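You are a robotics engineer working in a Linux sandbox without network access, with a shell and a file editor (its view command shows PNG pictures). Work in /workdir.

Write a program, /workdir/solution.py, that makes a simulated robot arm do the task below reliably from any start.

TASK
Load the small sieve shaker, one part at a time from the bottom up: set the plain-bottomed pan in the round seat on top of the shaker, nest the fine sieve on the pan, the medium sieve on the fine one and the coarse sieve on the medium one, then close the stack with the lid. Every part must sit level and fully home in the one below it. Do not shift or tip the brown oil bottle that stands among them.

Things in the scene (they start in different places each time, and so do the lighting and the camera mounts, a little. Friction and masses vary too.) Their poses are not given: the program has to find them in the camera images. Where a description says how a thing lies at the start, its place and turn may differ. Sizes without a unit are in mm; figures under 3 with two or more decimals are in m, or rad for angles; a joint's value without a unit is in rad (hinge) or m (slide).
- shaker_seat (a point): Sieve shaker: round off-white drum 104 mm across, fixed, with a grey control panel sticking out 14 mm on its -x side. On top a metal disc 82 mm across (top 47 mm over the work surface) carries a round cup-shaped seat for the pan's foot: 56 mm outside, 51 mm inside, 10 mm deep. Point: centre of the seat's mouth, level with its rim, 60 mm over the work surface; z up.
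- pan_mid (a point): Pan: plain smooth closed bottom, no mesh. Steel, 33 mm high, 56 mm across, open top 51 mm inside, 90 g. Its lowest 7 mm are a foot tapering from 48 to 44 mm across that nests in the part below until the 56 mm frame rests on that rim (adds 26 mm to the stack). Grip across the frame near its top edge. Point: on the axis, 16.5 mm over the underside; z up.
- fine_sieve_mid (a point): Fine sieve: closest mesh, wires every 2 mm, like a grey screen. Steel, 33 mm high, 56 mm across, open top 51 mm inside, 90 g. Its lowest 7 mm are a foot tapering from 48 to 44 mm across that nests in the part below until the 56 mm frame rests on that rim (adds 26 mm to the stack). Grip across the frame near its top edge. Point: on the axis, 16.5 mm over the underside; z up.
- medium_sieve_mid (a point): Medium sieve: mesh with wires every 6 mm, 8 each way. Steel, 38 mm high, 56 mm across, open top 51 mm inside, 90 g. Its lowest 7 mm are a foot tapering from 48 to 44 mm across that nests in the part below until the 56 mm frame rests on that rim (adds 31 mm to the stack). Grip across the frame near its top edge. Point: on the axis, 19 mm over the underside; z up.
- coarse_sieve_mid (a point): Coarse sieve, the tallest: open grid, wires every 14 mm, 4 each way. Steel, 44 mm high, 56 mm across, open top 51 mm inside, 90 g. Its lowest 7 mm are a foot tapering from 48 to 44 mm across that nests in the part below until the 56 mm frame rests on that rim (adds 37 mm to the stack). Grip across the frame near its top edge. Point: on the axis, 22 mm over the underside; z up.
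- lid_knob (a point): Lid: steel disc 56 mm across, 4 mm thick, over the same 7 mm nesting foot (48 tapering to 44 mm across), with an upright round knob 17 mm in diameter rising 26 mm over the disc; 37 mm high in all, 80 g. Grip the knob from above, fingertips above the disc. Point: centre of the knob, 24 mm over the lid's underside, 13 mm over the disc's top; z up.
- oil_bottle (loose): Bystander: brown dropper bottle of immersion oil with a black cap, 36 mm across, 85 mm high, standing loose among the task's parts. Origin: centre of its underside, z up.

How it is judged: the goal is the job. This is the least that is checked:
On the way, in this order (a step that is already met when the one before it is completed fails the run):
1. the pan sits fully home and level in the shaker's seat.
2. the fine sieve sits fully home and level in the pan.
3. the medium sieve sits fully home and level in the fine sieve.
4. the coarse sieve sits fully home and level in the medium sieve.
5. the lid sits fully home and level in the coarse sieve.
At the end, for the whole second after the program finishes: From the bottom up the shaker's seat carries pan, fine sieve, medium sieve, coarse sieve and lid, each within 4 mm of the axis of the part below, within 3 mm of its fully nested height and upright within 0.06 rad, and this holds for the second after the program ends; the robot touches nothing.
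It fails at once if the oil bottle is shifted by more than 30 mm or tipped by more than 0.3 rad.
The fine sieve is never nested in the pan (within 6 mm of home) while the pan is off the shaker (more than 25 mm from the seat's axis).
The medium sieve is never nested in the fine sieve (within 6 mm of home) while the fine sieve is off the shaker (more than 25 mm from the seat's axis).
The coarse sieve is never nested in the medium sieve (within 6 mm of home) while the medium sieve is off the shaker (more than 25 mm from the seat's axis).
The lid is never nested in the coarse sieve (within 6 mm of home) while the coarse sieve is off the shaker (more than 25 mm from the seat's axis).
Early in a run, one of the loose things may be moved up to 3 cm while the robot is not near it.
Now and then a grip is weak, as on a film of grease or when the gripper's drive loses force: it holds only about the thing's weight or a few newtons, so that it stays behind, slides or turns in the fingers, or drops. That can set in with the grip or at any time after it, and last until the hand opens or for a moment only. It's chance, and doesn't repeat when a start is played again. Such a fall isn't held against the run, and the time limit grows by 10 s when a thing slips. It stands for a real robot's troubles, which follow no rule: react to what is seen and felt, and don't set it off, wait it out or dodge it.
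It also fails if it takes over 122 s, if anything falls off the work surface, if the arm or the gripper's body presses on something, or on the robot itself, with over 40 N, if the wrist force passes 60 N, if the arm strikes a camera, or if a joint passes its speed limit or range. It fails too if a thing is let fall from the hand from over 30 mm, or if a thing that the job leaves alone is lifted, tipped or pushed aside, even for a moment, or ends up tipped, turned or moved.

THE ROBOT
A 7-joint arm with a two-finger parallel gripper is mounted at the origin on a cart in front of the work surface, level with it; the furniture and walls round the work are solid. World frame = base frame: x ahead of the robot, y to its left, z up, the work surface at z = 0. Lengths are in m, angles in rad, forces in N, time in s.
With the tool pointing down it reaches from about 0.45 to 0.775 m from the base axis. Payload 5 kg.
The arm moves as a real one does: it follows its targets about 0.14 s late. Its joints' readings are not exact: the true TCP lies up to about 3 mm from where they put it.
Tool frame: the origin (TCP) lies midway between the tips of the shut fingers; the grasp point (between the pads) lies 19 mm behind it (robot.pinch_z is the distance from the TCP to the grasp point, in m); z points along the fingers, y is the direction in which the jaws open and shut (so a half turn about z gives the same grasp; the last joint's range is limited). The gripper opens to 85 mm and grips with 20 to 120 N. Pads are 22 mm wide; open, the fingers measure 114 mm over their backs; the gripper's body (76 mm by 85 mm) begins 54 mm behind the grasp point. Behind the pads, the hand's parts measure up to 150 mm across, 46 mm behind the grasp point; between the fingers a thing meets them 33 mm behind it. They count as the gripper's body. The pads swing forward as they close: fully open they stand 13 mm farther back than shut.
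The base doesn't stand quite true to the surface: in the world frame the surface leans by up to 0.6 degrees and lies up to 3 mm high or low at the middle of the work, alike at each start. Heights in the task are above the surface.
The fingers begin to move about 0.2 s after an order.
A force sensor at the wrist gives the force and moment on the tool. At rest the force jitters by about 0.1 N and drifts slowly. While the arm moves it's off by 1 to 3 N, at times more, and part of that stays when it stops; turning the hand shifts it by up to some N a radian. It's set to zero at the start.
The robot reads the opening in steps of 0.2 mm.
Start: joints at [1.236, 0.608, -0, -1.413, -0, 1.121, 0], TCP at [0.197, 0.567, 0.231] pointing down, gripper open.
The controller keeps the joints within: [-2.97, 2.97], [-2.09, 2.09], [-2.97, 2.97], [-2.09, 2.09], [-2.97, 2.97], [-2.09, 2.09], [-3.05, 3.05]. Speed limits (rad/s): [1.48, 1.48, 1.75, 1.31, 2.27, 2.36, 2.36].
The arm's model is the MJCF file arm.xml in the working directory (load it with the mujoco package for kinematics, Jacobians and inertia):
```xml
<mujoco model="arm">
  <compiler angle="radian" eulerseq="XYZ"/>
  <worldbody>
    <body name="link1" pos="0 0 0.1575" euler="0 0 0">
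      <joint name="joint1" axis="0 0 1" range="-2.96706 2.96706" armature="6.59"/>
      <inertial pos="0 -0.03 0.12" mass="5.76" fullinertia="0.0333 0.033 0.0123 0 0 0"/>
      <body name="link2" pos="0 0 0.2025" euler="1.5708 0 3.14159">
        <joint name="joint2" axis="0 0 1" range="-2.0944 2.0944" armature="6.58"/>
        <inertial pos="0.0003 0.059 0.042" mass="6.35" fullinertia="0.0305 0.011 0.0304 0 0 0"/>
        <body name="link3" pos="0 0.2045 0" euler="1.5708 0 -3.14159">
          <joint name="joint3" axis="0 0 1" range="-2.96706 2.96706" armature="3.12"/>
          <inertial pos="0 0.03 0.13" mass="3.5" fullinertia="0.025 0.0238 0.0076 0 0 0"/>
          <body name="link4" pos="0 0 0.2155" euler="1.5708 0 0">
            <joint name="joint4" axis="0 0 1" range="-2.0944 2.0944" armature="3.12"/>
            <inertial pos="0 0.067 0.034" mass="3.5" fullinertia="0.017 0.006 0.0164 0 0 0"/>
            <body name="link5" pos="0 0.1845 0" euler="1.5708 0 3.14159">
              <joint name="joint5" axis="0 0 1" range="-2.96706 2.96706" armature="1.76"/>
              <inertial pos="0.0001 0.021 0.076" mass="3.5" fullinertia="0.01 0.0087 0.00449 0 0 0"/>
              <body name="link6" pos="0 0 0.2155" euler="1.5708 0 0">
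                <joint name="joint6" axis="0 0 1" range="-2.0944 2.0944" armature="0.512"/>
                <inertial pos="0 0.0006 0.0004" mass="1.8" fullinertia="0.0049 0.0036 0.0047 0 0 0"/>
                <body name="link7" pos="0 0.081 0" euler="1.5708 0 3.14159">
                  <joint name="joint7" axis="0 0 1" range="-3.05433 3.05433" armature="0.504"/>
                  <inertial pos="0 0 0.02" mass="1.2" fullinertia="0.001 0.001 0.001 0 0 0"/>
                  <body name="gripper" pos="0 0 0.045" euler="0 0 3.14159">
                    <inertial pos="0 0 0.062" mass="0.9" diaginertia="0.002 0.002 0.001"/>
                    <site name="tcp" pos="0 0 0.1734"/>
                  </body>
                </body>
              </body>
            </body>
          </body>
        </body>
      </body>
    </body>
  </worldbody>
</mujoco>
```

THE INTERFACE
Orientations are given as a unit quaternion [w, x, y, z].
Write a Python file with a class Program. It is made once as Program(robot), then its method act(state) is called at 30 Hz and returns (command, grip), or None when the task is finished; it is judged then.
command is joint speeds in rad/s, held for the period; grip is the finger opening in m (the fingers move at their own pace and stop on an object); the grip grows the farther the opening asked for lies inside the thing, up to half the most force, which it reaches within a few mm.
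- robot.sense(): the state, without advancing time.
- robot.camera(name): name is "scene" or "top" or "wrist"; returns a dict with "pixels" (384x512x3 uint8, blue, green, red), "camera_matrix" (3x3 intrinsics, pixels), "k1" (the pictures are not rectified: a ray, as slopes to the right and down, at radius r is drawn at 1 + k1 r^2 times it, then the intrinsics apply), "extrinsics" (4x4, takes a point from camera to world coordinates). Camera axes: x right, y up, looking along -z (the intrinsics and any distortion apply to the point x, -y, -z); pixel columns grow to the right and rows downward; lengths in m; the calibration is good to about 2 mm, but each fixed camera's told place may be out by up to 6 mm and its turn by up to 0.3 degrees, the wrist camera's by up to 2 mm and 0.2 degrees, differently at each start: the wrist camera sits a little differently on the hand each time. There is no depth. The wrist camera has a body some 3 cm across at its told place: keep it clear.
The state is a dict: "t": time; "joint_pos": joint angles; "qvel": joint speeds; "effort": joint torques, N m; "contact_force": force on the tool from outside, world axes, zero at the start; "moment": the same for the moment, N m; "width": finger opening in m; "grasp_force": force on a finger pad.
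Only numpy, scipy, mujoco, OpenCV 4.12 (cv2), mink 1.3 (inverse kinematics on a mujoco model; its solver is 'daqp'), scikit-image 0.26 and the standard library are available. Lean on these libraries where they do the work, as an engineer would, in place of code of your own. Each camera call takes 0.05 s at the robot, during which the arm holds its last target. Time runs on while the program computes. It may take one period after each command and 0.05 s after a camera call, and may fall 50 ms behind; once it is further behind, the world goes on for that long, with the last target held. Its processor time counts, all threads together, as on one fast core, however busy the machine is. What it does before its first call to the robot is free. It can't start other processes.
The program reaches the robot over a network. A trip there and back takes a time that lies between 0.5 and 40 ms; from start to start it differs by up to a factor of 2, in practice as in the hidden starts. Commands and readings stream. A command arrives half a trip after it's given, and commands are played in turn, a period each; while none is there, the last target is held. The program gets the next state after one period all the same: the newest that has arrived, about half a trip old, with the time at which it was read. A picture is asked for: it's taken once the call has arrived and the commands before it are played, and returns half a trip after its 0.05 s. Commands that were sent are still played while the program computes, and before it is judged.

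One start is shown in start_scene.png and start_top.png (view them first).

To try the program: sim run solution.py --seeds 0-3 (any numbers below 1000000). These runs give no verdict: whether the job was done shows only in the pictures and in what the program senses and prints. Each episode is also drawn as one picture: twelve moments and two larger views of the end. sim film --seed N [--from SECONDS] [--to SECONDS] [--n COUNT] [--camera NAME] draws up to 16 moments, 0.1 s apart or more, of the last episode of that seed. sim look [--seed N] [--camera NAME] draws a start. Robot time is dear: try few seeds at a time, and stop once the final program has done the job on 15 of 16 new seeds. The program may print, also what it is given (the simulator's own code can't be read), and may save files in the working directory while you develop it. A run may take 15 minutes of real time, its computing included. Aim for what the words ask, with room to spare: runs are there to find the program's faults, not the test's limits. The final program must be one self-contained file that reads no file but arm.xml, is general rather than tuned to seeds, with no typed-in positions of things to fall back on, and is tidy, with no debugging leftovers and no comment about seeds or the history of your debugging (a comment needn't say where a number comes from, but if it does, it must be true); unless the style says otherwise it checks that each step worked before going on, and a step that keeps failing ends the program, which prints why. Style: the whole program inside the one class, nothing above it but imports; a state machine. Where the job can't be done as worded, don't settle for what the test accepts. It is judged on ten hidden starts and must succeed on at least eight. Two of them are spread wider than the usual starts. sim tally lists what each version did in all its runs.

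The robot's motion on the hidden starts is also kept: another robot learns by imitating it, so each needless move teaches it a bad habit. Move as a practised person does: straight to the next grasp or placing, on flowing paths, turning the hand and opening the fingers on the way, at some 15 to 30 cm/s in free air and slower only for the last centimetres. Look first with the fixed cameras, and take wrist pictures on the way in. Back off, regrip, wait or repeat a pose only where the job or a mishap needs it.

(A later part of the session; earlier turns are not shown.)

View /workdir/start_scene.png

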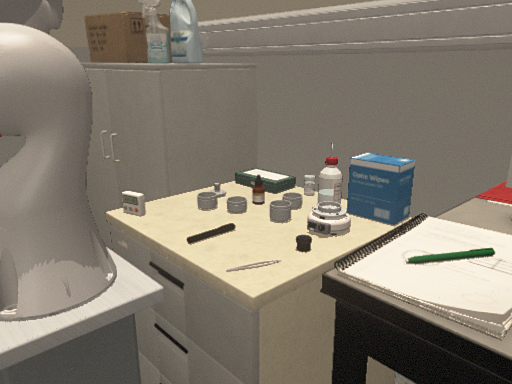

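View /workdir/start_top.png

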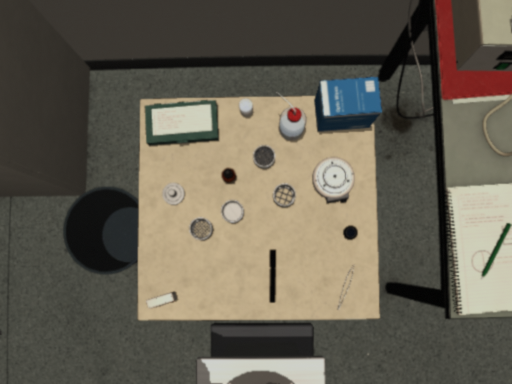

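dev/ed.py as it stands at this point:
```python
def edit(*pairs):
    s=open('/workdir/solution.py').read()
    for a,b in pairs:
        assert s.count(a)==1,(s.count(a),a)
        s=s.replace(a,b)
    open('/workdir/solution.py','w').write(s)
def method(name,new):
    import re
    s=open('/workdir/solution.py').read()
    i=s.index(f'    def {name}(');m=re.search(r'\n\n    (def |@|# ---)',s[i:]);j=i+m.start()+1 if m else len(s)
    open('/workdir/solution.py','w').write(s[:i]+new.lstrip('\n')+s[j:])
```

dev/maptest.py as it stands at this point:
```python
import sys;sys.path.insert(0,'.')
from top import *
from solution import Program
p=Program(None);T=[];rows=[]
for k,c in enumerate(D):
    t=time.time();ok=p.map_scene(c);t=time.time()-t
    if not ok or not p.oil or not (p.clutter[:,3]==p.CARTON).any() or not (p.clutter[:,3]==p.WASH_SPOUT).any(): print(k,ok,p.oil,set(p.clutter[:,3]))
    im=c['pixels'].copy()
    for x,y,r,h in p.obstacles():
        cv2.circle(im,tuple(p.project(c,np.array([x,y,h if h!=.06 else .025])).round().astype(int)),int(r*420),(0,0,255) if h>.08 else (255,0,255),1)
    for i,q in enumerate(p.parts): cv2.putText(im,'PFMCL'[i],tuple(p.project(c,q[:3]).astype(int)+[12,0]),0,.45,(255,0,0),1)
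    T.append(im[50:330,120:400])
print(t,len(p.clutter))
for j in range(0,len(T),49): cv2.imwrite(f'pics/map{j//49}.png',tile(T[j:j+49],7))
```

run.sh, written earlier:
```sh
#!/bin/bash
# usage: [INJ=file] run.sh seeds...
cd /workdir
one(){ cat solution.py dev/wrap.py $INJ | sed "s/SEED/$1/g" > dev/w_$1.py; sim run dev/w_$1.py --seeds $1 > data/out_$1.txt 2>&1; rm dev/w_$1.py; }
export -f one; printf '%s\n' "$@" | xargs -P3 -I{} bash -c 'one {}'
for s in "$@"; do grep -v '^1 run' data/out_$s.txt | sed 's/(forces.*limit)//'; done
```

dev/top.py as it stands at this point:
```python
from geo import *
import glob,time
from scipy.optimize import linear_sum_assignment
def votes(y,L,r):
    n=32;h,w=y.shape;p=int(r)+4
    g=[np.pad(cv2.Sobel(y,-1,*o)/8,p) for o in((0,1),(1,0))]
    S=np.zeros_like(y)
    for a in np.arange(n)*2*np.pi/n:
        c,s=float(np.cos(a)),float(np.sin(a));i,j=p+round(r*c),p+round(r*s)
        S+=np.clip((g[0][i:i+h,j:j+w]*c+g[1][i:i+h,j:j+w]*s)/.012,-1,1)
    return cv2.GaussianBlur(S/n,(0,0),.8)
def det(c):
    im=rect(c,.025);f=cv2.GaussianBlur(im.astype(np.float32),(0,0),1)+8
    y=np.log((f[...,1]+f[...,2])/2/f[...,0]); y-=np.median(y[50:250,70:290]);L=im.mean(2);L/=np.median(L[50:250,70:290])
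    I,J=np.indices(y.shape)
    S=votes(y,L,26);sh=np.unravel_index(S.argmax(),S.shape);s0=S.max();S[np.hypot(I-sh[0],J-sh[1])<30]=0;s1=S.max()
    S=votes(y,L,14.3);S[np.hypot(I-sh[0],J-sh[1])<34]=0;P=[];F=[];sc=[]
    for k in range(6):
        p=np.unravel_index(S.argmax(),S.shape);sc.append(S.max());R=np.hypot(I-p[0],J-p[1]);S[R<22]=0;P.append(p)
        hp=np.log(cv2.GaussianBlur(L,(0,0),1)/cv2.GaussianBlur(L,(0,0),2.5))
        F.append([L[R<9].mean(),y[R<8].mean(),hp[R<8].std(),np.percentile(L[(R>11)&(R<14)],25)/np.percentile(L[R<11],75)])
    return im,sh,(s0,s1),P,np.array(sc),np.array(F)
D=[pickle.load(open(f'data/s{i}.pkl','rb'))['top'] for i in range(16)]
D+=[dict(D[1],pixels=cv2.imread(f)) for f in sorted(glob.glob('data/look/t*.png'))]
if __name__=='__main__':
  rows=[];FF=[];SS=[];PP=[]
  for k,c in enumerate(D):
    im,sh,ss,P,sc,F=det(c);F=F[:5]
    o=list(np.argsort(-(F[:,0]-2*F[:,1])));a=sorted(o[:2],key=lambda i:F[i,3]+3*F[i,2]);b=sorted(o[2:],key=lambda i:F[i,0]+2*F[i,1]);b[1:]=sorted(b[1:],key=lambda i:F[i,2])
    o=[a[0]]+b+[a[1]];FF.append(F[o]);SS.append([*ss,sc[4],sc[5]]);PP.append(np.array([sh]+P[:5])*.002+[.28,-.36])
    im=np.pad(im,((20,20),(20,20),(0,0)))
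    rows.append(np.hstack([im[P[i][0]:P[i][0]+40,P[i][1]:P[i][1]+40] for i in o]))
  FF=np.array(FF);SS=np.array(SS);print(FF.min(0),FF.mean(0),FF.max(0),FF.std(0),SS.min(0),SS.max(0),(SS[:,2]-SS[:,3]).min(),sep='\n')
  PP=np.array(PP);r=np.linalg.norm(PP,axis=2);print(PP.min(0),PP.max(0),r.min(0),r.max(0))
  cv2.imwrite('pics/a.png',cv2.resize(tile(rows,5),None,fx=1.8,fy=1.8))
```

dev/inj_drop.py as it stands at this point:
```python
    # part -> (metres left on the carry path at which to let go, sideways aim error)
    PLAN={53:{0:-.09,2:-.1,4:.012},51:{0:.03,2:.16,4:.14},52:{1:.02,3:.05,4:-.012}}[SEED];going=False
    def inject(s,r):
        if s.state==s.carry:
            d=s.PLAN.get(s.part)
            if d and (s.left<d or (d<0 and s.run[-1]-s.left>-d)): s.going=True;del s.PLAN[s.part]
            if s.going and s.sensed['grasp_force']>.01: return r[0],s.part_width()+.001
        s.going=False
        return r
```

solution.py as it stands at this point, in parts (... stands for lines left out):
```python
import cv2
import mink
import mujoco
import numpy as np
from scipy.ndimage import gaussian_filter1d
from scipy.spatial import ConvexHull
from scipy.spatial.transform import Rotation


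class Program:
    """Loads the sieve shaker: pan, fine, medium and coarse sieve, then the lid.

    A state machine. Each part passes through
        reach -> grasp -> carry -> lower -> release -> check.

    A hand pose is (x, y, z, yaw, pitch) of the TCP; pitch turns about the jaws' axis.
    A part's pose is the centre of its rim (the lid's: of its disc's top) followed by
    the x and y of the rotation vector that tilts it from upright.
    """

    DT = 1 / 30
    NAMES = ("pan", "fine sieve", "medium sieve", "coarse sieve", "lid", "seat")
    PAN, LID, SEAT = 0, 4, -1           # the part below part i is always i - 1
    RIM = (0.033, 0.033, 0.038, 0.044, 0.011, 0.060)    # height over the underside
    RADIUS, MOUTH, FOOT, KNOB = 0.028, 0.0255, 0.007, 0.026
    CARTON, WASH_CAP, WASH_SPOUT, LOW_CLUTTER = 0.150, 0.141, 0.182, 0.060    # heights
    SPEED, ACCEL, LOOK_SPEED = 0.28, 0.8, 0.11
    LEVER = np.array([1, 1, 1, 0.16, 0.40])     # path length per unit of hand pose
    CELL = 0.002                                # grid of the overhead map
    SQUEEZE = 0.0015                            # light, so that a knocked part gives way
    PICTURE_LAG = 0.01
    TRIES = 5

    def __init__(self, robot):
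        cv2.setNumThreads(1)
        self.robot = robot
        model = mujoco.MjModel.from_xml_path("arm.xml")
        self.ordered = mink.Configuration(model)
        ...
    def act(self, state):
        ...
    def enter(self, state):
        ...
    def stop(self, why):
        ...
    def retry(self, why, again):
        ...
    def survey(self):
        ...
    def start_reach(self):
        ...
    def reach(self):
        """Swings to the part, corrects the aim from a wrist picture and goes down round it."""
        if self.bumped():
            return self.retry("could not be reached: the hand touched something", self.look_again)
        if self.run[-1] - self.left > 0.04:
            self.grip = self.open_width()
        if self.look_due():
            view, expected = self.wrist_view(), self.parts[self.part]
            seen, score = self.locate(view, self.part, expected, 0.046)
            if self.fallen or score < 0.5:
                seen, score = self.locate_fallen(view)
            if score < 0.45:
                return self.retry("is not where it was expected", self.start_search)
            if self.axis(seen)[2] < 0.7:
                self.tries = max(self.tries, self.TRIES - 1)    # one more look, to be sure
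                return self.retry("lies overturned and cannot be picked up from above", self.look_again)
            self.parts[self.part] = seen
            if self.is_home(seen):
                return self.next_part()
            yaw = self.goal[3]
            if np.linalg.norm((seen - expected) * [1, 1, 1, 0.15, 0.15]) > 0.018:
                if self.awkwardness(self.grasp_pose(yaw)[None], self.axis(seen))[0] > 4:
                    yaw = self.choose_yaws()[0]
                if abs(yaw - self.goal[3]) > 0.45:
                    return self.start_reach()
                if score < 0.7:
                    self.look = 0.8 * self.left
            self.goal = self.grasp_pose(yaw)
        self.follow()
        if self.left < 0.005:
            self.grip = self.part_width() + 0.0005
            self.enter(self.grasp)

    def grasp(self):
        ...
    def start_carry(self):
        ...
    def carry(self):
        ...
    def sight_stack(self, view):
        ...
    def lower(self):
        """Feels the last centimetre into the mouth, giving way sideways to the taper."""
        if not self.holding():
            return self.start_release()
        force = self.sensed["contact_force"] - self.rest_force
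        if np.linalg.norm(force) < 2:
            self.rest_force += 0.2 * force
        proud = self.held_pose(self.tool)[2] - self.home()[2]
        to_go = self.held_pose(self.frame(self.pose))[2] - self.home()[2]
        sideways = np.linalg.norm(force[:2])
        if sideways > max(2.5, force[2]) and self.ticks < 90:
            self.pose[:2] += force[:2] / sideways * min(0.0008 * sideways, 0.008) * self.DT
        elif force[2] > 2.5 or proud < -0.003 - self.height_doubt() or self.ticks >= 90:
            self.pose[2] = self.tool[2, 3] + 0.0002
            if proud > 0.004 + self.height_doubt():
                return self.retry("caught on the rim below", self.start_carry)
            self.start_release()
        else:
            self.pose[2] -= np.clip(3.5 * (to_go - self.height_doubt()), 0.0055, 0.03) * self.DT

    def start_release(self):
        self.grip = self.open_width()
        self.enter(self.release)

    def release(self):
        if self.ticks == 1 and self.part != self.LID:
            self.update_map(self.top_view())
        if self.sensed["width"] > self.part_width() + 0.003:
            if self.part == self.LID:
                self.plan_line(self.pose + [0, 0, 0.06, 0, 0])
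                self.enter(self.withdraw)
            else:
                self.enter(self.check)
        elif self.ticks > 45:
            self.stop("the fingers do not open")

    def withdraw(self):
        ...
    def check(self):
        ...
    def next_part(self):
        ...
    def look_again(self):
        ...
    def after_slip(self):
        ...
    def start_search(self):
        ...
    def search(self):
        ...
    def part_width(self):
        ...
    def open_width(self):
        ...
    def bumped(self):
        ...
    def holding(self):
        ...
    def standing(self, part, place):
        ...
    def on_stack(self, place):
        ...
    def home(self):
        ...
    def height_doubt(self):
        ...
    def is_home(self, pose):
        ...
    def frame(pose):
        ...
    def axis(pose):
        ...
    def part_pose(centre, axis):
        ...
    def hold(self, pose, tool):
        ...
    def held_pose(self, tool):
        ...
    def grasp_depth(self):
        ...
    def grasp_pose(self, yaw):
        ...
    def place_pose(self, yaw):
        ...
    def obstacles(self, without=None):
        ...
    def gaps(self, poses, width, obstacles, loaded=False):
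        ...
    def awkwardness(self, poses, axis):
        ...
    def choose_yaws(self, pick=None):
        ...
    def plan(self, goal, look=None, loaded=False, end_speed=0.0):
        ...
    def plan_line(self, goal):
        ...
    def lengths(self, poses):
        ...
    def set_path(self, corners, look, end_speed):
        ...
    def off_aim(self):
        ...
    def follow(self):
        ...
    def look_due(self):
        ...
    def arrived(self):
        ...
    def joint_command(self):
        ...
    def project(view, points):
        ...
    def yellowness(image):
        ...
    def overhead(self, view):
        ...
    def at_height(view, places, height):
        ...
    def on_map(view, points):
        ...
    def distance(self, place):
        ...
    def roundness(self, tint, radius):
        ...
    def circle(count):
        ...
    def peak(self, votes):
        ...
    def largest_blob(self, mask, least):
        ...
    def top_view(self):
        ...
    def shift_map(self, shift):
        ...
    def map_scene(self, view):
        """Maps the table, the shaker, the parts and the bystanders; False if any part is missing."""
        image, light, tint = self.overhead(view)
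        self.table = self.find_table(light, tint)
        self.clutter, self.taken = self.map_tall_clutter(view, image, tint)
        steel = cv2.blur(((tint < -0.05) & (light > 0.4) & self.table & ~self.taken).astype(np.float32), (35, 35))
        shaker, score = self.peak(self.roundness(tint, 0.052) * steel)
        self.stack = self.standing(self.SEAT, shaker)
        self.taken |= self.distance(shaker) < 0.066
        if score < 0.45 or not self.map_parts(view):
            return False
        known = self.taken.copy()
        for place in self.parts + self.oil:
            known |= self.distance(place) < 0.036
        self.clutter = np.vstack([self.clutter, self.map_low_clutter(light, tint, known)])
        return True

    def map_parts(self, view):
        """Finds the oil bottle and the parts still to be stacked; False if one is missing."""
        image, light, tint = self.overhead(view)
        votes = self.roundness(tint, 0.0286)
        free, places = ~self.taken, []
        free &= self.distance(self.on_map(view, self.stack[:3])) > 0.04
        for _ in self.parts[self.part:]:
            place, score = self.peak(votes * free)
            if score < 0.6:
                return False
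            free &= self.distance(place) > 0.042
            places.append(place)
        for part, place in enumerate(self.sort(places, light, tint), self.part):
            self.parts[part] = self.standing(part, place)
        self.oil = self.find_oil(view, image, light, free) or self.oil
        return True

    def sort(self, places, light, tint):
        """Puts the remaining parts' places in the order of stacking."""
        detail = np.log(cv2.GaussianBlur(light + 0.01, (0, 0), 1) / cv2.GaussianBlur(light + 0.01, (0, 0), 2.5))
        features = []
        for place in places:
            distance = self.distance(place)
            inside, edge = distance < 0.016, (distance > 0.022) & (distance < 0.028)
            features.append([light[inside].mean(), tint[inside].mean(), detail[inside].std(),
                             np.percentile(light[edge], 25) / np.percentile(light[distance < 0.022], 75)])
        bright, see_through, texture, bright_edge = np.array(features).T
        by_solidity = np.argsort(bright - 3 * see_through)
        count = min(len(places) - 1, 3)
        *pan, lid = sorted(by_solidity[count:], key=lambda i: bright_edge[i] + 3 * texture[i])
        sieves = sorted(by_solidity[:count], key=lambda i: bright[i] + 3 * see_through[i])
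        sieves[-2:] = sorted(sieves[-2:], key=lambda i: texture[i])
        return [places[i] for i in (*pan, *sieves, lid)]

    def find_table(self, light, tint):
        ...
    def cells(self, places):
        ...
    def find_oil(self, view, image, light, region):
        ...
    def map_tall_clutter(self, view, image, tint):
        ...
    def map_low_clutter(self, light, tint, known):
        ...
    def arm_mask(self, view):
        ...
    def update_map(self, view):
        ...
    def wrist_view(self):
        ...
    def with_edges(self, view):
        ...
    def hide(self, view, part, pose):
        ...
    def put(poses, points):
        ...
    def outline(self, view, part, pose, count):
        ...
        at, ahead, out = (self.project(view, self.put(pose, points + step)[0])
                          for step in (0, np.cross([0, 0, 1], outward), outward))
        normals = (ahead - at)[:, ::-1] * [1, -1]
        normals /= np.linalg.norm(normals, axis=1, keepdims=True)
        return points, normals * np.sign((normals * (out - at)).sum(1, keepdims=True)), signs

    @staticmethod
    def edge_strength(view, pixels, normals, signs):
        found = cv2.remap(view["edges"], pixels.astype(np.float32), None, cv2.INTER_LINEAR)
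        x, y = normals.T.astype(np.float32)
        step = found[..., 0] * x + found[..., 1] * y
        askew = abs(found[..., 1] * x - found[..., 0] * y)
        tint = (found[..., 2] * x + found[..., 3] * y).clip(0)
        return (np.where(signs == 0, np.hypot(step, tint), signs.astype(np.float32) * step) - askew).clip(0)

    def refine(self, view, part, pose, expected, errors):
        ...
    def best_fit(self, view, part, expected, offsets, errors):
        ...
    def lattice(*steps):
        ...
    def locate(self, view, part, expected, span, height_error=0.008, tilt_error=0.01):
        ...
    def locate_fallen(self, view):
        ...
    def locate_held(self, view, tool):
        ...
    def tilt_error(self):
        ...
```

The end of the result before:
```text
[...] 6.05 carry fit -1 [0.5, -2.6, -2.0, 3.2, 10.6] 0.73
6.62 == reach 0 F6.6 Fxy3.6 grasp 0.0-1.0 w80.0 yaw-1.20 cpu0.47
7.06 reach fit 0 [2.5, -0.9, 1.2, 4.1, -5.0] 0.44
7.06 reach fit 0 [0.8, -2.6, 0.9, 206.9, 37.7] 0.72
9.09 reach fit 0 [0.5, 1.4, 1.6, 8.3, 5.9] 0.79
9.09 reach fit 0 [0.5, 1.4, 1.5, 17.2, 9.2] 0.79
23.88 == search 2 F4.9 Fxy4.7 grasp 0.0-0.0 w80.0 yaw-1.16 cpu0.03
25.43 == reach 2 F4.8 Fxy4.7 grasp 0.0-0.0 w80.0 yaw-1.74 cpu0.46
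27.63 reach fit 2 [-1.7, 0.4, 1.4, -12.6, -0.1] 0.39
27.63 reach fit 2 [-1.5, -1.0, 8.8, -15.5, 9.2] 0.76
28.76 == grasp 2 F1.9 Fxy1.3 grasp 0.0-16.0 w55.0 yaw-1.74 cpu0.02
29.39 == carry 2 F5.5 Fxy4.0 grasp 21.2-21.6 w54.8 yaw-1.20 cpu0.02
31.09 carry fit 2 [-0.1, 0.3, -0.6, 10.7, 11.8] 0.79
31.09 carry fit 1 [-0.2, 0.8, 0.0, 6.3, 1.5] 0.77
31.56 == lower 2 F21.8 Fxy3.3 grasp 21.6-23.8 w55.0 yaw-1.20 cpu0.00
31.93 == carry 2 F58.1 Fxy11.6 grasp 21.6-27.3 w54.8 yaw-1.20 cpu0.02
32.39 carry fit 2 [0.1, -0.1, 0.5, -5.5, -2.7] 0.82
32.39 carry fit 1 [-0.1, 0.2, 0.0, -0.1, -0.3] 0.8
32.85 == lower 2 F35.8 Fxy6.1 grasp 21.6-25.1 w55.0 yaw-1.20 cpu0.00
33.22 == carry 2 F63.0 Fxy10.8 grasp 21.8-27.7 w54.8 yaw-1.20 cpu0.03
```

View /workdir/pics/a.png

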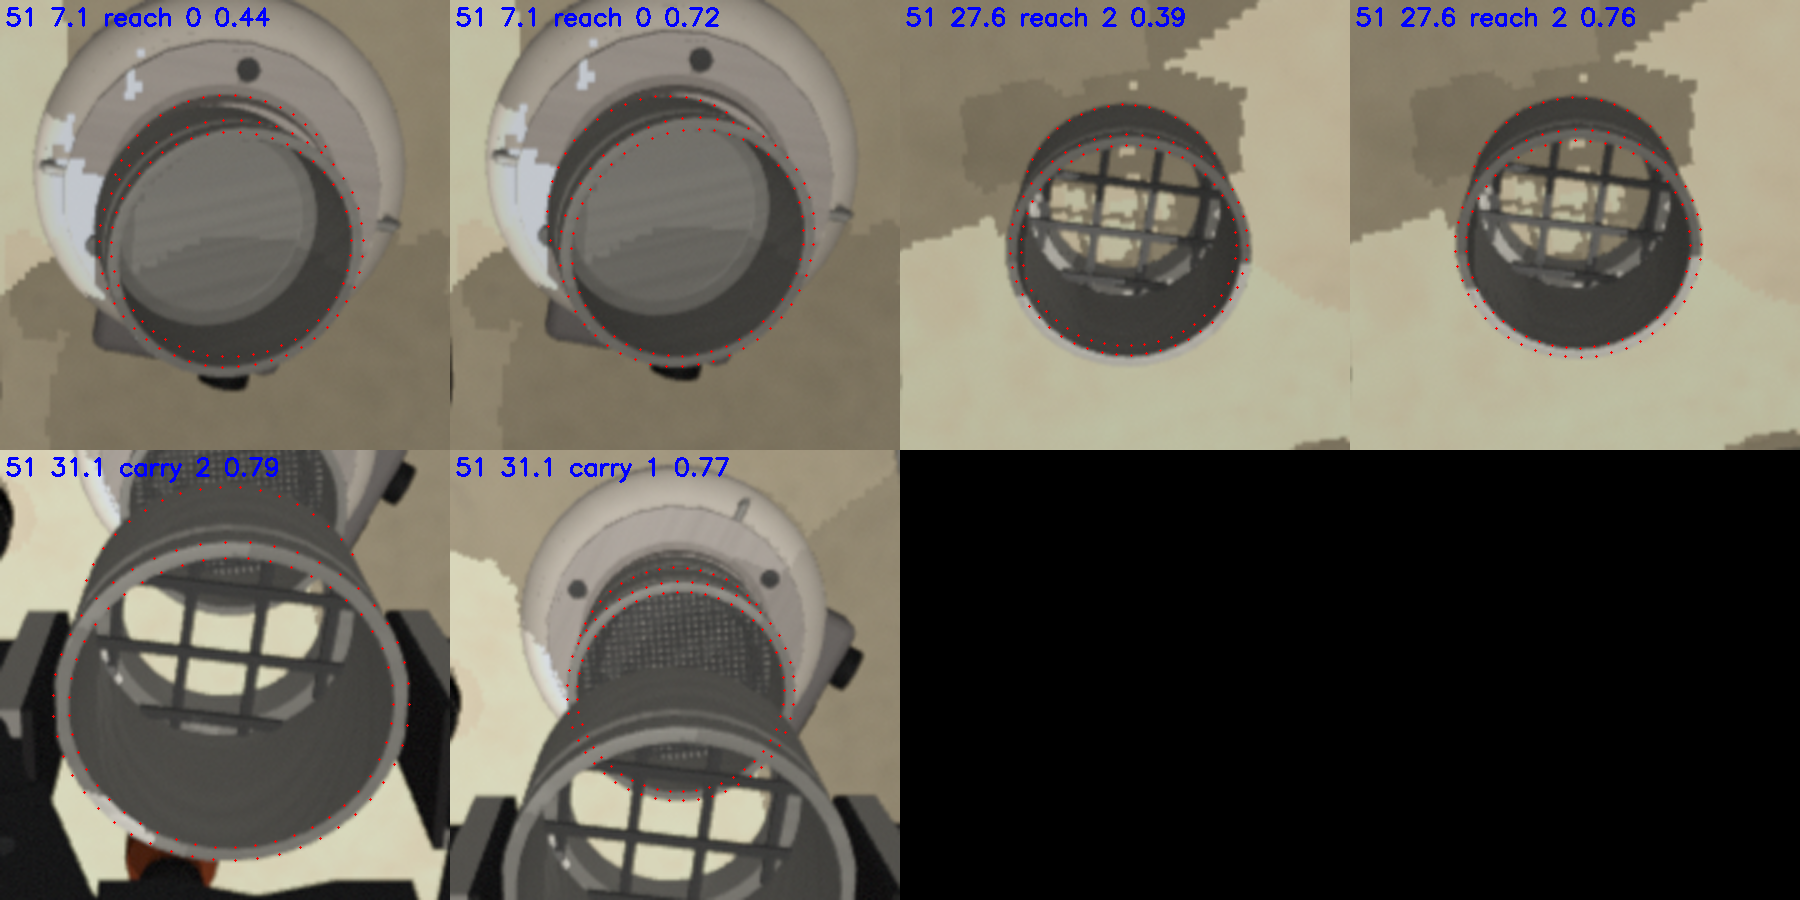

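```bash
cd /workdir/dev; python - <<'E'
from ed import *
edit(('''        steel = cv2.blur(((tint < -0.05) & (light > 0.4) & self.table & ~self.taken).astype(np.float32), (35, 35))
        shaker, score = self.peak(self.roundness(tint, 0.052) * steel)
''','''        pale = (tint < -0.05) & (light > 0.4) & self.table & ~self.taken
        votes = self.roundness(cv2.GaussianBlur(tint.clip(-0.12, 0), (0, 0), 2), 0.051)
        shaker, score = self.peak(votes * cv2.blur(pale.astype(np.float32), (35, 35)))
'''),
('''        for part, place in enumerate(self.sort(places, light, tint), self.part):
''','''        if self.parts[self.LID] is None:
            places = self.sort_by_looks(places, light, tint)
        else:
            places = self.sort_by_memory(places)
        for part, place in enumerate(places, self.part):
'''),
('''    def sort(self, places, light, tint):
        """Puts the remaining parts' places in the order of stacking."""''','''    def sort_by_memory(self, places):
        """Gives each waiting part the place nearest its old one; the lost part gets the odd one."""
        moves = [np.linalg.norm(places - pose[:2], axis=1) for pose in self.parts[self.part + 1:]]
        _, order = linear_sum_assignment([np.zeros(len(places)), *moves])
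        return [places[i] for i in order]

    def sort_by_looks(self, places, light, tint):
        """Puts the five places in the order of stacking.

        Pan and lid are bright and hide the table, and only the pan has a dark wall.
        Of the sieves the fine one is darkest and the coarse one shows its wires.
        """'''),
("        count = min(len(places) - 1, 3)\n        *pan, lid = sorted(by_solidity[count:]","        pan, lid = sorted(by_solidity[3:]"),
("sieves = sorted(by_solidity[:count]","fine, *wider = sorted(by_solidity[:3]"),
("sieves[-2:] = sorted(sieves[-2:],","medium, coarse = sorted(wider,"),("(*pan, *sieves, lid)","(pan, fine, medium, coarse, lid)"),
("from scipy.spatial import C","from scipy.optimize import linear_sum_assignment\nfrom scipy.spatial import C"),
("3.5 * (to_go - self.height_doubt()), 0.0055, 0.03)","4 * (to_go - self.height_doubt()), 0.0055, 0.016)"),
("# light, so that a knocked part gives way","# how far inside a part the fingers are sent"),
("    PICTURE_LAG = 0.01\n","    PICTURE_LAG = 0.01                          # age of a picture against its camera pose\n"),
("-> release -> check.\n","-> release -> check.\n    A mishap leads back to reach or carry, by way of search if the part is lost from sight.\n"),
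("    def release(self):\n",'    def release(self):\n        """Opens the fingers; they would hide the lid, so there the hand rises before the check."""\n'),
("            seen, score = self.locate(view, self.part, expected, 0.046)\n            if self.fallen or score < 0.5:","            seen, score = (None, 0) if self.fallen else self.locate(view, self.part, expected, 0.046)\n            if score < 0.5:"),
)
E
cd ..; python dev/maptest.py; sed -n 1,440p solution.py; awk 'length>112' solution.py
```

```bash
cd /workdir; sed -i 's/52:{1:.02,3:.05,4:-.012}/52:{1:.02,3:.05,4:-.012},54:{1:-.08,3:-.11,4:.06}/' dev/inj_drop.py; INJ=dev/inj_drop.py dev/run.sh 51 54
```

```text
0.04994916915893555 278
import cv2
import mink
import mujoco
import numpy as np
from scipy.ndimage import gaussian_filter1d
from scipy.optimize import linear_sum_assignment
from scipy.spatial import ConvexHull
from scipy.spatial.transform import Rotation


class Program:
    """Loads the sieve shaker: pan, fine, medium and coarse sieve, then the lid.

    A state machine. Each part passes through
        reach -> grasp -> carry -> lower -> release -> check.
    A mishap leads back to reach or carry, by way of search if the part is lost from sight.

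    A hand pose is (x, y, z, yaw, pitch) of the TCP; pitch turns about the jaws' axis.
    A part's pose is the centre of its rim (the lid's: of its disc's top) followed by
    the x and y of the rotation vector that tilts it from upright.
    """

    DT = 1 / 30
    NAMES = ("pan", "fine sieve", "medium sieve", "coarse sieve", "lid", "seat")
    PAN, LID, SEAT = 0, 4, -1           # the part below part i is always i - 1
    RIM = (0.033, 0.033, 0.038, 0.044, 0.011, 0.060)    # height over the underside
    RADIUS, MOUTH, FOOT, KNOB = 0.028, 0.0255, 0.007, 0.026
    CARTON, WASH_CAP, WASH_SPOUT, LOW_CLUTTER = 0.150, 0.141, 0.182, 0.060    # heights
    SPEED, ACCEL, LOOK_SPEED = 0.28, 0.8, 0.11
    LEVER = np.array([1, 1, 1, 0.16, 0.40])     # path length per unit of hand pose
    CELL = 0.002                                # grid of the overhead map
    SQUEEZE = 0.0015                            # how far inside a part the fingers are sent
    PICTURE_LAG = 0.01                          # age of a picture against its camera pose
    TRIES = 5

    def __init__(self, robot):
        cv2.setNumThreads(1)
        self.robot = robot
        model = mujoco.MjModel.from_xml_path("arm.xml")
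        self.ordered = mink.Configuration(model)
        self.measured = mink.Configuration(model)
        self.tcp_task = mink.FrameTask("tcp", "site", 1.0, 0.3)
        self.elbow_task = mink.PostureTask(model, cost=np.array([0, 0, 0.03, 0, 0, 0, 0]))
        self.elbow_task.set_target(np.zeros(7))
        self.joint_limits = [mink.ConfigurationLimit(model, 0.5, 0.02)]
        self.joint_speeds = 0.85 * np.array([1.48, 1.48, 1.75, 1.31, 2.27, 2.36, 2.36])
        self.grid = np.stack(np.meshgrid(np.arange(0.22, 0.90, self.CELL),
                                         np.arange(-0.38, 0.38, self.CELL), indexing="ij"), -1)
        self.pose = None
        self.velocity = np.zeros(5)
        self.grip = 0.085
        self.part = self.PAN
        self.parts, self.oil = [None] * 5, []
        self.surface, self.map_shift = 0.0, np.zeros(2)
        self.tries, self.fallen = 0, False
        self.enter(self.survey)

    def act(self, state):
        self.sensed = state
        self.measured.update(np.asarray(state["joint_pos"]))
        self.tool = self.measured.get_transform_frame_to_world("tcp", "site").as_matrix()
        if self.pose is None:
            self.ordered.update(self.measured.q)
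            self.pose = np.r_[self.tool[:3, 3], np.arctan2(self.tool[1, 0], self.tool[0, 0]), 0]
        before = self.pose.copy()
        self.ticks += 1
        self.state()
        if self.state is None:
            return None
        self.velocity = (self.pose - before) / self.DT
        return self.joint_command(), self.grip

    def enter(self, state):
        self.state, self.ticks = state, 0

    def stop(self, why):
        print("Stopped:", why)
        self.enter(None)

    def retry(self, why, again):
        """Counts a mishap with the present part and goes on with `again`, or gives up."""
        self.tries += 1
        message = f"the {self.NAMES[self.part]} {why}"
        if self.tries > self.TRIES:
            return self.stop(f"{message}, after {self.TRIES} earlier mishaps with it")
        print(f"{self.sensed['t']:.1f} s: {message}")
        self.pose[2] = max(self.pose[2], self.tool[2, 3])       # take back any descent still to come
        again()

    # ------------------------------------------------------------------ states

    def survey(self):
        """Finds the shaker, the parts and the bystanders from overhead."""
        self.mount = np.linalg.inv(self.tool) @ self.robot.camera("wrist")["extrinsics"]
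        if self.map_scene(self.top_view()):
            self.start_reach()
        elif self.ticks >= self.TRIES:
            self.stop("the top camera does not show the shaker and five parts")

    def start_reach(self):
        self.grip = max(self.grip, self.open_width())
        self.plan(self.grasp_pose(self.choose_yaws()[0]), look=0.055)
        self.enter(self.reach)

    def reach(self):
        """Swings to the part, corrects the aim from a wrist picture and goes down round it."""
        if self.bumped():
            return self.retry("could not be reached: the hand touched something", self.look_again)
        if self.run[-1] - self.left > 0.04:
            self.grip = self.open_width()
        if self.look_due():
            view, expected = self.wrist_view(), self.parts[self.part]
            seen, score = (None, 0) if self.fallen else self.locate(view, self.part, expected, 0.046)
            if score < 0.5:
                seen, score = self.locate_fallen(view)
            if score < 0.45:
                return self.retry("is not where it was expected", self.start_search)
            if self.axis(seen)[2] < 0.7:
                self.tries = max(self.tries, self.TRIES - 1)    # one more look, to be sure
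                return self.retry("lies overturned and cannot be picked up from above", self.look_again)
            self.parts[self.part] = seen
            if self.is_home(seen):
                return self.next_part()
            yaw = self.goal[3]
            if np.linalg.norm((seen - expected) * [1, 1, 1, 0.15, 0.15]) > 0.018:
                if self.awkwardness(self.grasp_pose(yaw)[None], self.axis(seen))[0] > 4:
                    yaw = self.choose_yaws()[0]
                if abs(yaw - self.goal[3]) > 0.45:
                    return self.start_reach()
                if score < 0.7:
                    self.look = 0.8 * self.left
            self.goal = self.grasp_pose(yaw)
        self.follow()
        if self.left < 0.005:
            self.grip = self.part_width() + 0.0005
            self.enter(self.grasp)

    def grasp(self):
        """Squeezes gradually, rising a little as the pads swing forward."""
        if self.left > 0:
            return self.follow()
        if self.grip > self.part_width():
            self.update_map(self.top_view())
        self.grip = max(self.grip - 0.0006, self.part_width() - self.SQUEEZE)
        if self.pose[2] < self.goal[2] + 0.003:
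            self.pose[2] += 0.009 * self.DT
        if self.sensed["grasp_force"] > 5 and abs(self.sensed["width"] - self.part_width()) < 0.004:
            self.last_held = self.parts[self.part]
            self.hold(self.last_held, self.tool)
            self.held[:, 1] = 0     # the pads centre and square the part between them
            if not self.fallen:
                self.surface = self.last_held[2] - self.RIM[self.part]
            self.start_carry()
        elif self.ticks > 30:
            self.retry("was not gripped firmly", self.look_again)

    def start_carry(self):
        look = 0.042 if self.part == self.PAN else 0.028
        self.plan(self.place_pose(self.choose_yaws(self.pose[3])[1]), look, loaded=True, end_speed=0.03)
        self.slack = 0
        self.enter(self.carry)

    def carry(self):
        """Brings the part over the stack and corrects the aim by how it sits in the fingers."""
        if not self.holding():
            return self.retry("slipped out of the fingers", self.after_slip)
        if self.bumped():
            return self.retry("touched something on the way", self.start_carry)
        if self.look_due():
            view = self.wrist_view()
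            tool = view["extrinsics"] @ np.linalg.inv(self.mount)
            seen, score = self.locate_held(view, tool)
            if score > 0.4:
                self.hold(seen, tool)
            self.hide(view, self.part, self.held_pose(tool))
            if not self.sight_stack(view):
                return self.retry("could not be lined up with the seat", self.start_carry)
            self.goal = self.place_pose(self.goal[3])
        self.follow()
        if self.arrived():
            self.rest_force = np.array(self.sensed["contact_force"])
            self.enter(self.lower)

    def sight_stack(self, view):
        """Measures the mouth past the held part; False if its place remains unknown.

        A stacked part was measured close up when it was let go, so only after a mishap
        is it measured again.
        """
        if self.part == self.PAN:
            seen, score = self.locate(view, self.SEAT, self.standing(self.SEAT, self.stack[:2]), 0.022, 0.002)
            if score < 0.38:
                return False
            self.shift_map(seen[:2] - self.stack[:2])
            self.stack[:3] = seen[:3]
        elif self.tries:
            seen, score = self.locate(view, self.part - 1, self.parts[self.part - 1], 0.003, 0.0003)
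            if score > 0.55 and np.linalg.norm(seen[:2] - self.parts[self.part - 1][:2]) < 0.004:
                self.stack[:2] = seen[:2]
        return True

    def lower(self):
        """Feels the last centimetre into the mouth, giving way sideways to the taper."""
        if not self.holding():
            return self.start_release()
        force = self.sensed["contact_force"] - self.rest_force
        if np.linalg.norm(force) < 2:
            self.rest_force += 0.2 * force
        proud = self.held_pose(self.tool)[2] - self.home()[2]
        to_go = self.held_pose(self.frame(self.pose))[2] - self.home()[2]
        sideways = np.linalg.norm(force[:2])
        if sideways > max(2.5, force[2]) and self.ticks < 90:
            self.pose[:2] += force[:2] / sideways * min(0.0008 * sideways, 0.008) * self.DT
        elif force[2] > 2.5 or proud < -0.003 - self.height_doubt() or self.ticks >= 90:
            self.pose[2] = self.tool[2, 3] + 0.0002
            if proud > 0.004 + self.height_doubt():
                return self.retry("caught on the rim below", self.start_carry)
            self.start_release()
        else:
            self.pose[2] -= np.clip(4 * (to_go - self.height_doubt()), 0.0055, 0.016) * self.DT

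    def start_release(self):
        self.grip = self.open_width()
        self.enter(self.release)

    def release(self):
        """Opens the fingers; they would hide the lid, so there the hand rises before the check."""
        if self.ticks == 1 and self.part != self.LID:
            self.update_map(self.top_view())
        if self.sensed["width"] > self.part_width() + 0.003:
            if self.part == self.LID:
                self.plan_line(self.pose + [0, 0, 0.06, 0, 0])
                self.enter(self.withdraw)
            else:
                self.enter(self.check)
        elif self.ticks > 45:
            self.stop("the fingers do not open")

    def withdraw(self):
        self.follow()
        if self.arrived():
            self.enter(self.check)

    def check(self):
        """Confirms that the part left on the stack is centred, level and fully home."""
        view = self.wrist_view()
        fits = [self.locate(view, self.part, expected, 0.005, tilt_error=self.tilt_error())
                for expected in (self.home(), self.last_held * [1, 1, 1, 0, 0])]
        seen, score = max(fits, key=lambda fit: fit[1])
        if score < 0.45 or not self.is_home(seen):
            self.parts[self.part] = self.home()
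            return self.retry("does not sit home", self.look_again)
        self.parts[self.part] = seen
        self.next_part()

    def next_part(self):
        if self.part == self.LID:
            print("The shaker is loaded.")
            return self.enter(None)
        self.stack, self.stack_yaw = np.r_[self.parts[self.part][:3], 0, 0], self.pose[3]
        self.part += 1
        self.tries, self.fallen = 0, False
        self.start_reach()

    def look_again(self):
        """Rises and comes down on the part afresh, however it now lies."""
        self.fallen = True
        self.start_reach()

    def after_slip(self):
        """Looks for a lost part where it left the fingers, or from overhead if it fell far."""
        place, height = self.last_held[:2], self.last_held[2] - self.RIM[self.part]
        if self.on_stack(place):
            self.parts[self.part] = self.home()
        elif height < 0.06:
            self.parts[self.part] = self.standing(self.part, place)
        else:
            return self.start_search()
        self.look_again()

    def start_search(self):
        self.grip = self.open_width()
        bearing = np.arctan2(self.pose[1], self.pose[0])
        aside = np.copysign(0.68, bearing)
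        self.plan(np.array([0.55 * np.cos(aside), 0.55 * np.sin(aside), 0.26, self.pose[3] + aside - bearing, 0]))
        self.enter(self.search)

    def search(self):
        """Swings out of the top camera's way and finds the remaining parts anew."""
        self.follow()
        if self.arrived():
            if self.map_parts(self.top_view()):
                self.look_again()
            else:
                self.parts[self.part] = self.home()
                self.retry("is not to be seen standing on the table", self.look_again)

    # ------------------------------------------------------- parts and the hand

    def part_width(self):
        return 0.017 if self.part == self.LID else 2 * self.RADIUS

    def open_width(self):
        return 0.045 if self.part == self.LID else 0.080

    def bumped(self):
        return self.ticks > 12 and np.linalg.norm(self.sensed["contact_force"]) > 18

    def holding(self):
        """False once the fingers are empty; until then notes where the part is."""
        empty = self.sensed["grasp_force"] < 0.2
        self.slack = self.slack + 1 if empty else 0
        if not empty:
            self.last_held = self.held_pose(self.tool)
        return self.slack < 2

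    def standing(self, part, place):
        return np.r_[place, self.RIM[part] + self.surface, 0, 0]

    def on_stack(self, place):
        return np.linalg.norm(place[:2] - self.stack[:2]) < 0.04

    def home(self):
        """The pose of the present part once it is nested."""
        return self.stack + [0, 0, self.RIM[self.part] - self.FOOT, 0, 0]

    def height_doubt(self):
        """The seat's height is known only by sight, the stack's from close up as well."""
        return 0.0025 if self.part == self.PAN else 0.0

    def is_home(self, pose):
        error = pose - self.home()
        return (np.linalg.norm(error[:2]) < 0.004 and abs(error[2]) < 0.003 + self.height_doubt()
                and np.linalg.norm(error[3:]) < 0.055)

    @staticmethod
    def frame(pose):
        """The 4x4 tool frame of a hand pose."""
        frame = np.eye(4)
        frame[:3, :3] = Rotation.from_euler("ZYX", [pose[3], pose[4], np.pi]).as_matrix()
        frame[:3, 3] = pose[:3]
        return frame

    @staticmethod
    def axis(pose):
        return Rotation.from_rotvec([pose[3], pose[4], 0]).apply([0, 0, 1])

    @staticmethod
    def part_pose(centre, axis):
        turn = np.array([-axis[1], axis[0]])
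        lean = np.linalg.norm(turn)
        return np.r_[centre, turn * np.arctan2(lean, axis[2]) / max(lean, 1e-12)]

    def hold(self, pose, tool):
        """Notes where in the tool frame the part sits."""
        self.held = np.array([pose[:3] - tool[:3, 3], self.axis(pose)]) @ tool[:3, :3]

    def held_pose(self, tool):
        centre, axis = self.held @ tool[:3, :3].T
        return self.part_pose(centre + tool[:3, 3], axis)

    def grasp_depth(self):
        return -0.005 if self.part == self.LID else 0.022

    def grasp_pose(self, yaw):
        pose = self.parts[self.part]
        axis = self.axis(pose) if np.linalg.norm(pose[3:]) > 0.08 else np.array([0, 0, 1])
        pitch = np.arctan2(axis[0] * np.cos(yaw) + axis[1] * np.sin(yaw), axis[2])
        return np.r_[pose[:3] - self.grasp_depth() * axis, yaw, pitch]

    def place_pose(self, yaw):
        """The hand pose that has the held part level, with its foot just over the mouth."""
        centre, axis = self.held
        lean = np.arctan2(axis[0], -axis[2])
        pose = np.r_[self.stack[:3], yaw, -lean if abs(lean) > 0.06 else 0]
        pose[2] += self.RIM[self.part] + 0.003
        pose[:3] -= self.frame(pose)[:3, :3] @ centre
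        return pose

    # -------------------------------------------------------------- clearance

    def obstacles(self, without=None):
        """Everything on the table as upright cylinders: rows of x, y, radius, height."""
        x, y, top = self.stack[:3]
        rows = [[x, y, self.RADIUS, top], [x, y, 0.052, 0.047], [x - 0.045, y, 0.025, 0.035]]
        rows += [[*place, 0.020, 0.085] for place in self.oil]
        for part in range(self.part, self.LID + 1):
            if part != without:
                x, y, top = self.parts[part][:3]
                rows.append([x, y, self.RADIUS, top + self.KNOB * (part == self.LID)])
        return np.vstack([rows, self.clutter])

    def gaps(self, poses, width, obstacles, loaded=False):
        """Sideways and vertical gaps, indexed by pose, box of the hand and obstacle."""
        boxes = [[0, 0.012, width / 2 + 0.015, 0.0],        # centre x, half x, half y, underside
                 [0, 0.020, width / 2 + 0.024, 0.040],
                 [0, 0.020, 0.075, 0.055],
                 [0, 0.038, 0.043, 0.073],
                 [0.060, 0.028, 0.025, 0.122],              # wrist camera
                 [0, 0.050, 0.050, 0.170]]
        if loaded:
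            boxes.append([0, self.RADIUS, self.RADIUS, -self.held[0, 2] - self.RIM[self.part]])
        centre, half_x, half_y, underside = np.array(boxes).T[:, None, :, None]
        x, y, z, yaw, pitch = poses.T[:, :, None, None]
        centre, underside = (centre * np.cos(pitch) + underside * np.sin(pitch),
                             underside * np.cos(pitch) - centre * np.sin(pitch)
                             - half_x * abs(np.sin(pitch)))
        dx, dy = obstacles[:, 0] - x, obstacles[:, 1] - y
        out_x = abs(dx * np.cos(yaw) + dy * np.sin(yaw) - centre) - half_x
        out_y = abs(dy * np.cos(yaw) - dx * np.sin(yaw)) - half_y
        side = np.hypot(out_x.clip(0), out_y.clip(0)) + np.maximum(out_x, out_y).clip(None, 0)
        return side - obstacles[:, 2], z + underside - obstacles[:, 3]

    def awkwardness(self, poses, axis):
        """A cost for hand poses at one place: too close to things, or askew to a leaning part."""
        others = self.obstacles(self.part)
        others = others[np.linalg.norm(others[:, :2] - poses[0, :2], axis=1) > 0.025]
        room = np.maximum(*self.gaps(poses, self.open_width(), others)).min((1, 2))
        askew = abs(axis[1] * np.cos(poses[:, 3]) - axis[0] * np.sin(poses[:, 3]))
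        return ((0.035 - room).clip(0) / 0.012) ** 2 + ((askew - 0.04).clip(0) / 0.03) ** 2

    def choose_yaws(self, pick=None):
        """The yaws for grasp and placing that keep clear of things with the least turning."""
        turns = np.radians(np.arange(-160, 161, 8))
        pose = self.parts[self.part]
        picks, pick_cost = np.array([pick]), 0
        if pick is None:
            picks = np.arctan2(pose[1], pose[0]) + turns
            grasps = np.array([self.grasp_pose(yaw) for yaw in picks])
            pick_cost = self.awkwardness(grasps, self.axis(pose)) + 0.25 * abs(turns)
        places = np.arctan2(self.stack[1], self.stack[0]) + turns
        placings = np.array([self.home() + [0, 0, -self.grasp_depth(), yaw, 0] for yaw in places])
        place_cost = self.awkwardness(placings, [0, 0, 1]) + 0.25 * abs(turns)
        if self.part != self.PAN:
            # The wrist camera's mounting error cancels at the yaw the stack was measured with.
            place_cost[abs(places - self.stack_yaw) > 0.3] = np.inf
        cost = (pick_cost + abs(picks - self.pose[3]))[:, None] + place_cost + abs(places - picks[:, None])
        i, j = np.unravel_index(cost.argmin(), cost.shape)
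        return picks[i], places[j]

        self.plan(np.array([0.55 * np.cos(aside), 0.55 * np.sin(aside), 0.26, self.pose[3] + aside - bearing, 0]))
        cv2.fillConvexPoly(table, cv2.convexHull(self.cells(self.largest_blob((tint > -0.05) & (light > 0.45), 1))), 1)
            along = cv2.remap(view["pixels"], self.project(view, spokes).astype(np.float32), None, cv2.INTER_LINEAR)
            rows += [[x, y, 0.012, self.WASH_SPOUT] for x, y, _ in spokes[ridge.clip(-0.02, 0.02).mean(1).argmax(), 2::3]]
        hidden = cv2.remap(view["hidden"], pixels[None].astype(np.float32), None, cv2.INTER_NEAREST, borderValue=1)
```

```text
seed 51: ran (30.07 s, 1.93 s of it while the program computed)
  peaks : {'wrist_N': 12.49, 'joint_speed': 0.59}
  printed:
    6.6 s: the pan slipped out of the fingers
    24.2 s: the medium sieve slipped out of the fingers
    26.9 s: the medium sieve lies overturned and cannot be picked up from above
    Stopped: the medium sieve lies overturned and cannot be picked up from above, after 5 earlier mishaps with it
seed 51 drawn, picture: /workdir/pics/film_61_51.png
seed 54: ran (56.48 s, 1.77 s of it while the program computed)
  peaks : {'wrist_N': 11.97, 'joint_speed': 0.68}
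  printed:
    12.2 s: the fine sieve slipped out of the fingers
    31.0 s: the coarse sieve slipped out of the fingers
    43.8 s: the lid slipped out of the fingers
    50.3 s: the lid does not sit home
    The shaker is loaded.
seed 54 drawn, picture: /workdir/pics/film_60_54.png
```

```bash
cd /workdir/dev; python - <<'E'
from ed import *
edit(('f"{message}, after {self.TRIES} earlier mishaps with it"','f"{message}, and trying again has not helped"'),
(', "lid", "seat")',', "lid")'),
('''        self.plan(np.array([0.55 * np.cos(aside), 0.55 * np.sin(aside), 0.26, self.pose[3] + aside - bearing, 0]))
''','''        yaw = self.pose[3] + aside - bearing
        self.plan(np.array([0.55 * np.cos(aside), 0.55 * np.sin(aside), 0.26, yaw, 0]))
'''),
('''        cv2.fillConvexPoly(table, cv2.convexHull(self.cells(self.largest_blob((tint > -0.05) & (light > 0.45), 1))), 1)
''','''        bare = self.largest_blob((tint > -0.05) & (light > 0.45), 1)
        cv2.fillConvexPoly(table, cv2.convexHull(self.cells(bare)), 1)
'''),
('''            along = cv2.remap(view["pixels"], self.project(view, spokes).astype(np.float32), None, cv2.INTER_LINEAR)
            along = self.yellowness(along.astype(float))
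''','''            pixels = self.project(view, spokes).astype(np.float32)
            along = self.yellowness(cv2.remap(view["pixels"], pixels, None, cv2.INTER_LINEAR).astype(float))
'''),
('''            rows += [[x, y, 0.012, self.WASH_SPOUT] for x, y, _ in spokes[ridge.clip(-0.02, 0.02).mean(1).argmax(), 2::3]]
''','''            spout = spokes[ridge.clip(-0.02, 0.02).mean(1).argmax()]
            rows += [[x, y, 0.012, self.WASH_SPOUT] for x, y, _ in spout[2::3]]
'''),
("None, cv2.INTER_NEAREST, borderValue=1)","None, cv2.INTER_NEAREST,\n                           borderValue=1)"),
("        self.pose = None\n","        self.pose = None                # the hand pose now ordered\n"),
("        self.part = self.PAN\n","        self.part = self.PAN            # the part being worked on\n        self.stack = None               # pose of the topmost mouth on the shaker\n"),
("self.map_shift = 0.0, np.zeros(2)\n","self.map_shift = 0.0, np.zeros(2)     # table height, top camera's error\n"),
("    def edge_strength(view, pixels, normals, signs):\n",'    def edge_strength(view, pixels, normals, signs):\n        """How strongly the picture shows an edge of the given direction and sign at each pixel."""\n'),
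)
E
cd ..; time sim run solution.py --seeds 1000-1007 | sed 's/(forces.*limit)//' | grep -v printed
```

```text
seed 1000: ran (34.73 s)
  peaks : {'wrist_N': 14.44, 'joint_speed': 0.51}
    The shaker is loaded.
seed 1001: ran (37.3 s)
  peaks : {'wrist_N': 21.46, 'joint_speed': 0.64}
    The shaker is loaded.
seed 1002: ran (37.11 s, 0.05 s of it while the program computed)
  peaks : {'wrist_N': 13.19, 'joint_speed': 0.67}
    The shaker is loaded.
seed 1003: ran (37.63 s)
  peaks : {'wrist_N': 14.73, 'joint_speed': 0.69}
    The shaker is loaded.
seed 1004: ran (37.23 s, 0.1 s of it while the program computed)
  peaks : {'wrist_N': 12.09, 'joint_speed': 0.63}
    The shaker is loaded.
seed 1005: ran (36.07 s, 0.05 s of it while the program computed)
  peaks : {'wrist_N': 13.1, 'joint_speed': 0.64}
    The shaker is loaded.
seed 1006: ran (38.59 s, 0.05 s of it while the program computed)
  peaks : {'wrist_N': 10.67, 'joint_speed': 0.76}
    The shaker is loaded.
seed 1007: ran (36.71 s, 0.05 s of it while the program computed)
  peaks : {'wrist_N': 13.86, 'joint_speed': 0.69}
    The shaker is loaded.
seed 1000 drawn, picture: /workdir/pics/film_69_1000.png
seed 1001 drawn, picture: /workdir/pics/film_69_1001.png
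seed 1002 drawn, picture: /workdir/pics/film_69_1002.png
seed 1003 drawn, picture: /workdir/pics/film_69_1003.png
seed 1004 drawn, picture: /workdir/pics/film_69_1004.png
seed 1005 drawn, picture: /workdir/pics/film_69_1005.png
seed 1006 drawn, picture: /workdir/pics/film_69_1006.png
seed 1007 drawn, picture: /workdir/pics/film_69_1007.png
8 run

real	3m20.766s
user	0m0.035s
sys	0m0.009s
```

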